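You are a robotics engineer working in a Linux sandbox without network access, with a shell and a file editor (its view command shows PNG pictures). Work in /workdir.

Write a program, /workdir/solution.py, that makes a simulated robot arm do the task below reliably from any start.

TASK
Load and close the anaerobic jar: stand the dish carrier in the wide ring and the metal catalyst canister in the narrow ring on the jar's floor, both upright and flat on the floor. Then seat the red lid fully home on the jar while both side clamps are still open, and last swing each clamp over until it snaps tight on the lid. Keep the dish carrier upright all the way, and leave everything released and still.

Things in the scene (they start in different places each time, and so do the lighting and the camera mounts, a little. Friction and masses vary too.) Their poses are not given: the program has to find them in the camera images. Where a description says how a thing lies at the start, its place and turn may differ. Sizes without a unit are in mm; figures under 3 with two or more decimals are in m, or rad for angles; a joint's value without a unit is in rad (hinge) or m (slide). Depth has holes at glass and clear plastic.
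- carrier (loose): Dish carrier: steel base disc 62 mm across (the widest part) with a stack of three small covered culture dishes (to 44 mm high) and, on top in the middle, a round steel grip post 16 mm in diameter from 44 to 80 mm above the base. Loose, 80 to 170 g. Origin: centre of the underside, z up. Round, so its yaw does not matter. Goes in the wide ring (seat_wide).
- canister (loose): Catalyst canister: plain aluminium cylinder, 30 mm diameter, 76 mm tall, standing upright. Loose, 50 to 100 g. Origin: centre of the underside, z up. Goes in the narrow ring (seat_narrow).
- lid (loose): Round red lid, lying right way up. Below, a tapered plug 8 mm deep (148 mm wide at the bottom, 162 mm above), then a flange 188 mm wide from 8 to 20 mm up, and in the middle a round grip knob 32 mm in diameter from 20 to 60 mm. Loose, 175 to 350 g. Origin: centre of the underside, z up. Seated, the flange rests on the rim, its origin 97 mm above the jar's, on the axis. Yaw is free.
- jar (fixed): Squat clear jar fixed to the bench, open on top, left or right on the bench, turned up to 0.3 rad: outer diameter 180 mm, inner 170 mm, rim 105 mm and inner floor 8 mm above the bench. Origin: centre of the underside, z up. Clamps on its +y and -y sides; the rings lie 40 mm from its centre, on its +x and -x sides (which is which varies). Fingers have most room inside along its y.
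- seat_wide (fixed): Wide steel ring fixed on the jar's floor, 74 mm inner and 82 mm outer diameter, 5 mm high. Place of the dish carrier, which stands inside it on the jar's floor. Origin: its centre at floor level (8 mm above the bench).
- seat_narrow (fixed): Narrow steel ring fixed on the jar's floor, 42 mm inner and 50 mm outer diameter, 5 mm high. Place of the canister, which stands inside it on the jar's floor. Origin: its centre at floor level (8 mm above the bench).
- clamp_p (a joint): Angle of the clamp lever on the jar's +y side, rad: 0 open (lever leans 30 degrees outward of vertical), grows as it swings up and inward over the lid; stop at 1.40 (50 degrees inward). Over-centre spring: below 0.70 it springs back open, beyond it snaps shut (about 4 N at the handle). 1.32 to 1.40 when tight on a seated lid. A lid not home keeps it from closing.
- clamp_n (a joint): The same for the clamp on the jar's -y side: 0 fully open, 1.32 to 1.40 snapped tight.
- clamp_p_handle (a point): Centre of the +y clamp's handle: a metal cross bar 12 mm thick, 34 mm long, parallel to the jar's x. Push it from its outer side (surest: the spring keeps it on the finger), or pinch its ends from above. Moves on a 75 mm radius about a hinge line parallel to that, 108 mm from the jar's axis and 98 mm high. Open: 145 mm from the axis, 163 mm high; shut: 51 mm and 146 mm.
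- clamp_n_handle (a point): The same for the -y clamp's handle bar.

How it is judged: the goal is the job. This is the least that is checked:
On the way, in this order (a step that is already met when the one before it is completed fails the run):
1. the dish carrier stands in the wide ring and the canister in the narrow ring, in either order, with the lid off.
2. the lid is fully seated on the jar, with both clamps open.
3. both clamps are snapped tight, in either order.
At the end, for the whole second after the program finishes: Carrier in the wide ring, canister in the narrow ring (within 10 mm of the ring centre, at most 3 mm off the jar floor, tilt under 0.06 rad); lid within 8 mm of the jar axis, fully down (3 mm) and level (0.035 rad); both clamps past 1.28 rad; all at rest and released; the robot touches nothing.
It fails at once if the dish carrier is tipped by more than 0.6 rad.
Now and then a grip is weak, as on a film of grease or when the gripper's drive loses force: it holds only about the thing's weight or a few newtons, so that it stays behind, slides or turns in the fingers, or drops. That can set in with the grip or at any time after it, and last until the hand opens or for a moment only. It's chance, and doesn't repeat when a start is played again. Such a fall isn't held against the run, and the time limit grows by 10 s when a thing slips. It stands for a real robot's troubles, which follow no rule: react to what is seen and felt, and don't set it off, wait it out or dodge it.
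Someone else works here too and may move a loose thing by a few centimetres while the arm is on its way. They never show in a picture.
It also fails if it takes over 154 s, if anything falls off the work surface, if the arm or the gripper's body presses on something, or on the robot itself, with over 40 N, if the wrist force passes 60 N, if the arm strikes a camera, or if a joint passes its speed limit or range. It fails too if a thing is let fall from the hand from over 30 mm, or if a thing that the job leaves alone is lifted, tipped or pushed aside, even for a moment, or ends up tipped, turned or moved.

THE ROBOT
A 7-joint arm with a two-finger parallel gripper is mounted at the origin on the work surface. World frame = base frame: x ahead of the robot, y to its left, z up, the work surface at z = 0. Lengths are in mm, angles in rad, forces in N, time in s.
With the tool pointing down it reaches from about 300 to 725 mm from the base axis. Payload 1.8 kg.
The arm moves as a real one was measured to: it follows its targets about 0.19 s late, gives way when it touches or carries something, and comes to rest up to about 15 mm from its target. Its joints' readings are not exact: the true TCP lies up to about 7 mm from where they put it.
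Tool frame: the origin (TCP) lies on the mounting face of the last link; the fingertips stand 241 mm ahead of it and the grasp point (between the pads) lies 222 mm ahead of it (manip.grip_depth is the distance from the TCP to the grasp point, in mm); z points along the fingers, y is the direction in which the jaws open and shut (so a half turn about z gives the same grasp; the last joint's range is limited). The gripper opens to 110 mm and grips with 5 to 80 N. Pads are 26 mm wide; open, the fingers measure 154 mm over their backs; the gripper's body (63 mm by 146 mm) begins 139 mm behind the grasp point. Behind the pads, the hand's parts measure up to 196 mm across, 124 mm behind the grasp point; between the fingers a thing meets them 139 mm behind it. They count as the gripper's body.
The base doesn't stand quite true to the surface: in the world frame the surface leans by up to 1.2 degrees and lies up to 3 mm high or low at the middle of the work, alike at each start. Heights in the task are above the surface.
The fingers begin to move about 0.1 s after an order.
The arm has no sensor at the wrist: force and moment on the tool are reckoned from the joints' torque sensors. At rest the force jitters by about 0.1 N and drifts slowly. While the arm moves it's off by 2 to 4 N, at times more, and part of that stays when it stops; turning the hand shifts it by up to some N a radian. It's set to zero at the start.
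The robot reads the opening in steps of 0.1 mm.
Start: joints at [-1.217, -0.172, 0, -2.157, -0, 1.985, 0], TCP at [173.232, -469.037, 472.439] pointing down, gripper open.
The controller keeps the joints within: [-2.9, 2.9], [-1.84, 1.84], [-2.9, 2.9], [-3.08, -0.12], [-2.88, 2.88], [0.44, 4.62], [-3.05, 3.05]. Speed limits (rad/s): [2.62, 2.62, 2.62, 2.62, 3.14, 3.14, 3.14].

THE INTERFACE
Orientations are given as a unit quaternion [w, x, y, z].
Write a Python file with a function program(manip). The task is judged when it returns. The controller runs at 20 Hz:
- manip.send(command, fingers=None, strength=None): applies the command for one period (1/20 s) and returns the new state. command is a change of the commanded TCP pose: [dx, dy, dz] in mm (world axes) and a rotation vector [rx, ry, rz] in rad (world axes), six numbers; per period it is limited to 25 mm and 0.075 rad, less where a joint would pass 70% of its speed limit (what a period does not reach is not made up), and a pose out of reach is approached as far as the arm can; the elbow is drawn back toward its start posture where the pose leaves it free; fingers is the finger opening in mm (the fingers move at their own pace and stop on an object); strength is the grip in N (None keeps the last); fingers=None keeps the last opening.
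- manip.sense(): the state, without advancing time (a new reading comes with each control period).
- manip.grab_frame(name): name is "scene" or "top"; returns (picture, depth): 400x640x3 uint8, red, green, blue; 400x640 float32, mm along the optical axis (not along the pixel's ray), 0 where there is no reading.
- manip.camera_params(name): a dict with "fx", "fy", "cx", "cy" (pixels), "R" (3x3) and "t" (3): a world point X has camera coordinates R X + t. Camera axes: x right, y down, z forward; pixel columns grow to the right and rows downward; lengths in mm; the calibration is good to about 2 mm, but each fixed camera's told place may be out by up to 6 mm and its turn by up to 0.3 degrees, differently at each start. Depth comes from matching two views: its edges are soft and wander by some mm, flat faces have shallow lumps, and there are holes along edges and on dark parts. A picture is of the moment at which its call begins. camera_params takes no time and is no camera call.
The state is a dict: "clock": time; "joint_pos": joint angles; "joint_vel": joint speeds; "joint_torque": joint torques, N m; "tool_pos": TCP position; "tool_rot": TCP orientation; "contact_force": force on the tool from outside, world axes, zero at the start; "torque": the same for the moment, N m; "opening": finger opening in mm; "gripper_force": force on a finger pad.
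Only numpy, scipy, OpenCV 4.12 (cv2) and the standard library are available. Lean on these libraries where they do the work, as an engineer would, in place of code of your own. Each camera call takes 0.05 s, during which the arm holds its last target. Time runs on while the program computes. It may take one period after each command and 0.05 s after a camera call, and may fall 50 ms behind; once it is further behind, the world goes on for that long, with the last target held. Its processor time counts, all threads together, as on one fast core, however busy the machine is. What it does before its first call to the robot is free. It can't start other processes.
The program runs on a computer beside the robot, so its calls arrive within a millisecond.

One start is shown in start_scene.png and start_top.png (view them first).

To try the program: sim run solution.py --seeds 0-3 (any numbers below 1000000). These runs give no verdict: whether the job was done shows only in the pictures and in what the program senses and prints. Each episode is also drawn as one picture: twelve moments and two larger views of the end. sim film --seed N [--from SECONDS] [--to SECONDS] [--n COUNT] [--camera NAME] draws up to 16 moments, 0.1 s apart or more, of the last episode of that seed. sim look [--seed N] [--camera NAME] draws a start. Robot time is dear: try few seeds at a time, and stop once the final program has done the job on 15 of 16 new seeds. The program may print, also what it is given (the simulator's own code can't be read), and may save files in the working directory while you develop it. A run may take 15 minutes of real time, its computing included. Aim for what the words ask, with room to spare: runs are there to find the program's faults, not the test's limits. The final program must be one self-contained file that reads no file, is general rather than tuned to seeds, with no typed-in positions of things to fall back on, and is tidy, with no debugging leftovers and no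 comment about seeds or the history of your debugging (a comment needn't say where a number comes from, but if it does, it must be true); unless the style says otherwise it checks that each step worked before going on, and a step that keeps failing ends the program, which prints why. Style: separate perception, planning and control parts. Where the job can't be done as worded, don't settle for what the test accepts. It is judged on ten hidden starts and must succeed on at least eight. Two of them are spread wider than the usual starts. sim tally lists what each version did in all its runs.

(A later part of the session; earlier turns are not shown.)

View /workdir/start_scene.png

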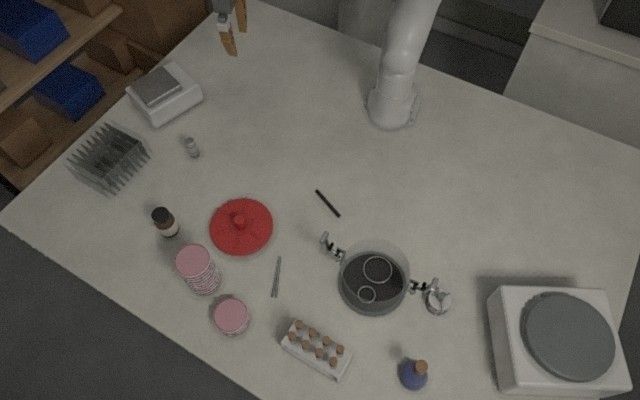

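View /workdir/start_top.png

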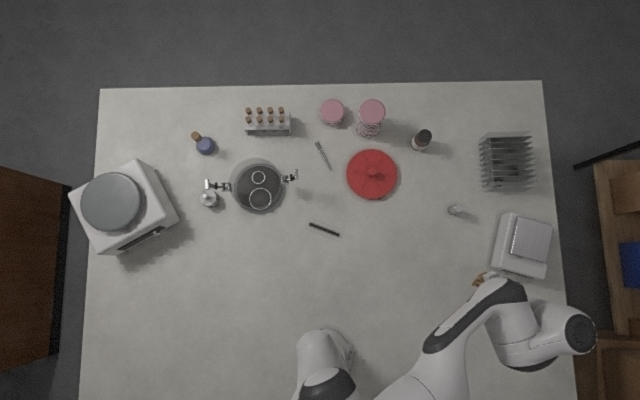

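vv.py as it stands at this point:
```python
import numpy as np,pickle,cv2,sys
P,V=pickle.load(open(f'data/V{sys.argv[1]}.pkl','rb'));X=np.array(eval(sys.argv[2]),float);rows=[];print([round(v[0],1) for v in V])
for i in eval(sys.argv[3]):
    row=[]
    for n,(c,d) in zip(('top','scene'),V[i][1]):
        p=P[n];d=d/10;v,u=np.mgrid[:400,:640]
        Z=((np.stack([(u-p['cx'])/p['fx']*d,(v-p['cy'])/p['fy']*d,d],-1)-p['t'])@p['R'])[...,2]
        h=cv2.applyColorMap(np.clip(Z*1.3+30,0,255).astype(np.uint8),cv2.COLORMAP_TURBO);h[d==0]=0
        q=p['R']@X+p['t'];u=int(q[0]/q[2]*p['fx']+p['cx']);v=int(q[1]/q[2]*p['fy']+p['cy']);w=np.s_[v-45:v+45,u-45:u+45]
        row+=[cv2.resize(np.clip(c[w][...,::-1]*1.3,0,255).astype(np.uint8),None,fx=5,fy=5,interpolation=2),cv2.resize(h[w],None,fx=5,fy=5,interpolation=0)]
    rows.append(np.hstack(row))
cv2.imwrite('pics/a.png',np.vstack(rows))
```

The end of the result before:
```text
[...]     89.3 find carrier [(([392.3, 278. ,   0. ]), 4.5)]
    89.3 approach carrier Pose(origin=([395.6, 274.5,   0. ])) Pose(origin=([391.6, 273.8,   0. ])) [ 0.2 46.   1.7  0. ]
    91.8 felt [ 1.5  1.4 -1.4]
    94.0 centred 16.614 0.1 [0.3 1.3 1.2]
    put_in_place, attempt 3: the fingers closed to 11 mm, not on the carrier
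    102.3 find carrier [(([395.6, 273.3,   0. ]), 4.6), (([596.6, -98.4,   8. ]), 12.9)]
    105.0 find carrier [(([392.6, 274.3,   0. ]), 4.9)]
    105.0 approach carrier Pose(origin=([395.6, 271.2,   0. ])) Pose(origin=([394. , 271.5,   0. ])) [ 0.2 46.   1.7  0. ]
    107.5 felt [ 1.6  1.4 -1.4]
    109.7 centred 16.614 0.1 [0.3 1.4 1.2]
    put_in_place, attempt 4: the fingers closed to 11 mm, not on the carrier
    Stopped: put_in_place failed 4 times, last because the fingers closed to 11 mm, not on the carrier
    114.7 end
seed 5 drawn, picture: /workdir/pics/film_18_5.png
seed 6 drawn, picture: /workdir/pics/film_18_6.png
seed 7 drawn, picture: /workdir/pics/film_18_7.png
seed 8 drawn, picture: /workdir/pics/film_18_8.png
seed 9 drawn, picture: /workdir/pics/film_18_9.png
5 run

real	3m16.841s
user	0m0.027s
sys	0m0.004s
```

```bash
cd /workdir; python3 - <<'E'
import numpy as np
np.set_printoptions(precision=1,suppress=True,linewidth=200)
for k,a,b,n in((257516,26.7,28.4,1),(149728,82,89.5,6),(154176,30,33,3)):
    L=np.load(f'data/L{k}.npy');print(k)
    for r in L[(L[:,0]>a)&(L[:,0]<b)][::n]: print('%.2f'%r[0],r[4:7],r[13:16],r[19:21])
E
python3 vv.py 154176 [450,320,60] [1,3]
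```

View /workdir/pics/a.png

```text
257516
26.75 [ 386.7 -279.2   34. ] [-2.7  2.8 -2.3] [35.   0.1]
26.80 [ 386.7 -279.2   34. ] [-2.9  3.5 -1.9] [32.2  0. ]
26.85 [ 386.7 -279.2   34. ] [-2.8  3.6 -1.6] [29.5  1.8]
26.90 [ 386.7 -279.2   34. ] [-2.9  3.4 -1.4] [28.5  7.3]
26.95 [ 386.7 -279.2   34. ] [-3.2  3.4 -1.1] [28.3  9.6]
27.00 [ 386.7 -279.2   34. ] [-3.6  3.3 -0.8] [28.3 10.4]
27.05 [ 386.7 -279.2   34. ] [-3.6  3.2 -0.5] [28.3 10.7]
27.10 [ 386.8 -279.3   34.1] [-2.8  3.6 -0.5] [27.4 39.9]
27.15 [ 386.8 -279.3   34.1] [-3.1  3.6 -0.3] [27.4 39.9]
27.20 [ 386.8 -279.3   34.1] [-3.3  3.4 -0.5] [27.4 39.9]
27.25 [ 386.8 -279.3   34.1] [-3.5  3.5 -0.2] [27.4 39.9]
27.30 [ 386.8 -279.3   34.1] [-4.   3.1 -0.3] [28.3  9.1]
27.35 [ 386.8 -279.3   34.1] [-3.6  3.4 -0.4] [28.9  4.7]
27.40 [ 386.8 -279.3   34.1] [-2.9  3.5 -0.4] [29.   4.3]
27.45 [ 386.8 -279.3   34.1] [-2.3  4.  -1.1] [29.   4.3]
27.50 [ 386.7 -279.2   34.2] [-2.3  4.3 -1.8] [29.   4.3]
27.55 [ 386.4 -278.9   34.5] [-3.4  3.5 -1.9] [29.   4.3]
27.60 [ 386.  -278.5   35.6] [-2.5  3.4 -2.6] [29.   4.3]
27.65 [ 385.8 -278.1   37.7] [-1.2  3.4 -3.8] [29.   4.3]
27.70 [ 385.8 -277.8   41.2] [-1.2  3.5 -3.4] [29.   4.3]
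27.75 [ 386.2 -277.6   46.2] [-0.4  4.2 -3.9] [28.9  4.3]
27.80 [ 386.9 -277.6   53. ] [-2.2  3.6 -5.3] [28.7  4.3]
27.85 [ 387.8 -277.7   61.4] [-1.9  3.5 -5. ] [28.3  4.3]
27.90 [ 388.7 -278.    71.3] [-2.9  4.4 -3.4] [27.3  4.2]
27.95 [ 389.6 -278.4   82.5] [-3.5  2.2 -3. ] [14.9  0. ]
28.00 [ 390.5 -278.9   94.5] [-2.2  4.5 -2.8] [5.1 0. ]
28.05 [ 391.1 -279.4  107. ] [-2.7  3.4 -1.7] [1.8 0. ]
28.10 [ 391.7 -280.   118.6] [-1.2  2.  -0.5] [0.6 0. ]
28.15 [ 391.8 -280.5  128. ] [-1.2  3.3 -0.1] [0.5 0. ]
28.20 [ 391.2 -280.5  134.9] [-1.5  3.6 -1.1] [0.5 0. ]
28.25 [ 390.  -280.   139.7] [-1.6  2.6 -0.5] [0.5 0. ]
28.30 [ 388.5 -279.1  143.1] [-3.6  4.6 -0.7] [0.5 0. ]
28.35 [ 387.  -278.1  146. ] [-2.5  2.5 -1.2] [0.5 0. ]
149728
82.03 [491.1 243.4  25.5] [-2.3 -2.3  2.2] [28.9 60. ]
82.33 [491.1 243.4  25.4] [-1.6 -4.5  5.1] [28.9 60. ]
82.63 [490.8 244.4  26.5] [-0.6 -4.2 -4. ] [27.3 60. ]
82.93 [492.4 248.9  69. ] [-1.4 -2.6 -4.2] [27.3 60. ]
83.23 [495.5 248.5 159.6] [-0.7 -3.6 -2.5] [27.3 60. ]
83.53 [489.4 243.5 218.1] [-1.6 -3.6 -1.9] [27.3 60. ]
83.83 [490.8 217.6 226.2] [ 0.5 -0.1 -3.1] [27.3 60. ]
84.13 [492.8 137.3 227.5] [-0.8 -2.4 -3.6] [27.3 60. ]
84.43 [476.8  23.8 233.2] [-3.7 -2.8 -2.2] [27.3 60. ]
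84.73 [456.9 -64.1 232.2] [-0.6 -3.3 -2.2] [27.3 60. ]
85.03 [ 451.3 -100.   229.8] [-0.5 -4.5 -4. ] [27.3 60. ]
85.33 [ 451.2 -101.1  229.5] [-0.4 -3.8 -2.4] [27.3 60. ]
85.63 [ 450.5 -103.9  225.7] [-1.9 -2.5 -2. ] [27.3 60. ]
85.93 [ 452.4 -111.1  227.1] [-0.5 -3.9 -3.5] [27.3 60. ]
86.23 [ 455.3 -110.5  228.8] [ 0.6 -3.4 -3.1] [27.3 60. ]
86.53 [ 460.6 -109.   209.8] [-0.8 -4.2 -3.5] [27.3 60. ]
86.83 [ 461.1 -108.1  176.3] [-1.7 -3.  -2.1] [27.3 60. ]
87.13 [ 457.6 -107.5  152.5] [-1.  -4.1 -4.7] [27.3 60. ]
87.43 [ 459.  -108.2  150.5] [-1.3 -3.5 -2.5] [27.3 60. ]
87.73 [ 457.6 -107.3  146. ] [-2.7 -4.  -4. ] [27.3 60. ]
88.03 [ 457.6 -107.2  139.6] [-1.7 -4.7 -3.3] [27.3 60. ]
88.33 [ 459.  -108.   132.7] [-2.  -3.6 -2.8] [27.3 60. ]
88.63 [ 459. -108.  126.] [-0.6 -2.9 -2.5] [27.3 60. ]
88.93 [ 459.4 -107.9  122.9] [-0.1 -3.7 -0.4] [27.3 60. ]
89.23 [ 459.9 -107.9  122.4] [-1.4 -2.1  2.9] [27.3 60. ]
154176
30.01 [415.6 267.5  68.6] [ 8.   1.6 -1.6] [27.4 40. ]
30.16 [416.9 267.5  68.1] [ 8.5  2.5 -0.1] [27.4 40. ]
30.31 [418.7 267.7  67.7] [ 7.9  2.1 -0.8] [27.4 40. ]
30.46 [419.5 267.6  65. ] [9.  2.7 0.1] [27.4 40. ]
30.61 [419.3 267.5  61.2] [ 9.3  2.  -0.7] [27.4 40. ]
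30.76 [419.  267.5  57.5] [ 9.5  1.4 -1.4] [27.4 40. ]
30.91 [418.8 268.3  54.3] [ 9.5  2.4 -2.1] [27.4 40. ]
31.06 [418.8 269.5  51.2] [ 8.6  1.9 -0.7] [27.4 40. ]
31.21 [419.1 270.4  48.2] [ 7.7  2.9 -0.9] [27.4 40. ]
31.36 [419.7 271.1  46.1] [8.6 1.7 3.4] [27.4 40. ]
31.51 [420.6 271.9  46.1] [8.9 1.5 2.8] [27.4 40. ]
31.66 [420.8 272.2  46.2] [8.7 2.4 1.1] [27.4 40. ]
31.81 [420.6 272.4  46.2] [9.6 1.4 0.2] [27.4 40. ]
31.96 [420.3 272.9  46.2] [ 9.8  1.  -1.6] [31.8  0. ]
32.11 [420.1 273.2  46.2] [ 8.9  2.2 -1. ] [37.1  0. ]
32.26 [420.2 273.1  46.2] [ 9.3  2.9 -0.8] [42.5  0. ]
32.41 [420.6 273.   46.4] [ 8.3  0.9 -1.1] [43.3  0. ]
32.56 [420.7 272.7  46.7] [ 5.9  0.8 -1.7] [43.4  0. ]
32.71 [420.7 272.7  48.8] [8.3 0.7 1.1] [43.4  0. ]
32.86 [422.1 273.8  57.6] [ 7.5  1.1 -2.4] [43.4  0. ]
[0.4, 0.9, 20.2, 39.5, 42.3, 48.5, 51.3, 57.3, 60.1]
```

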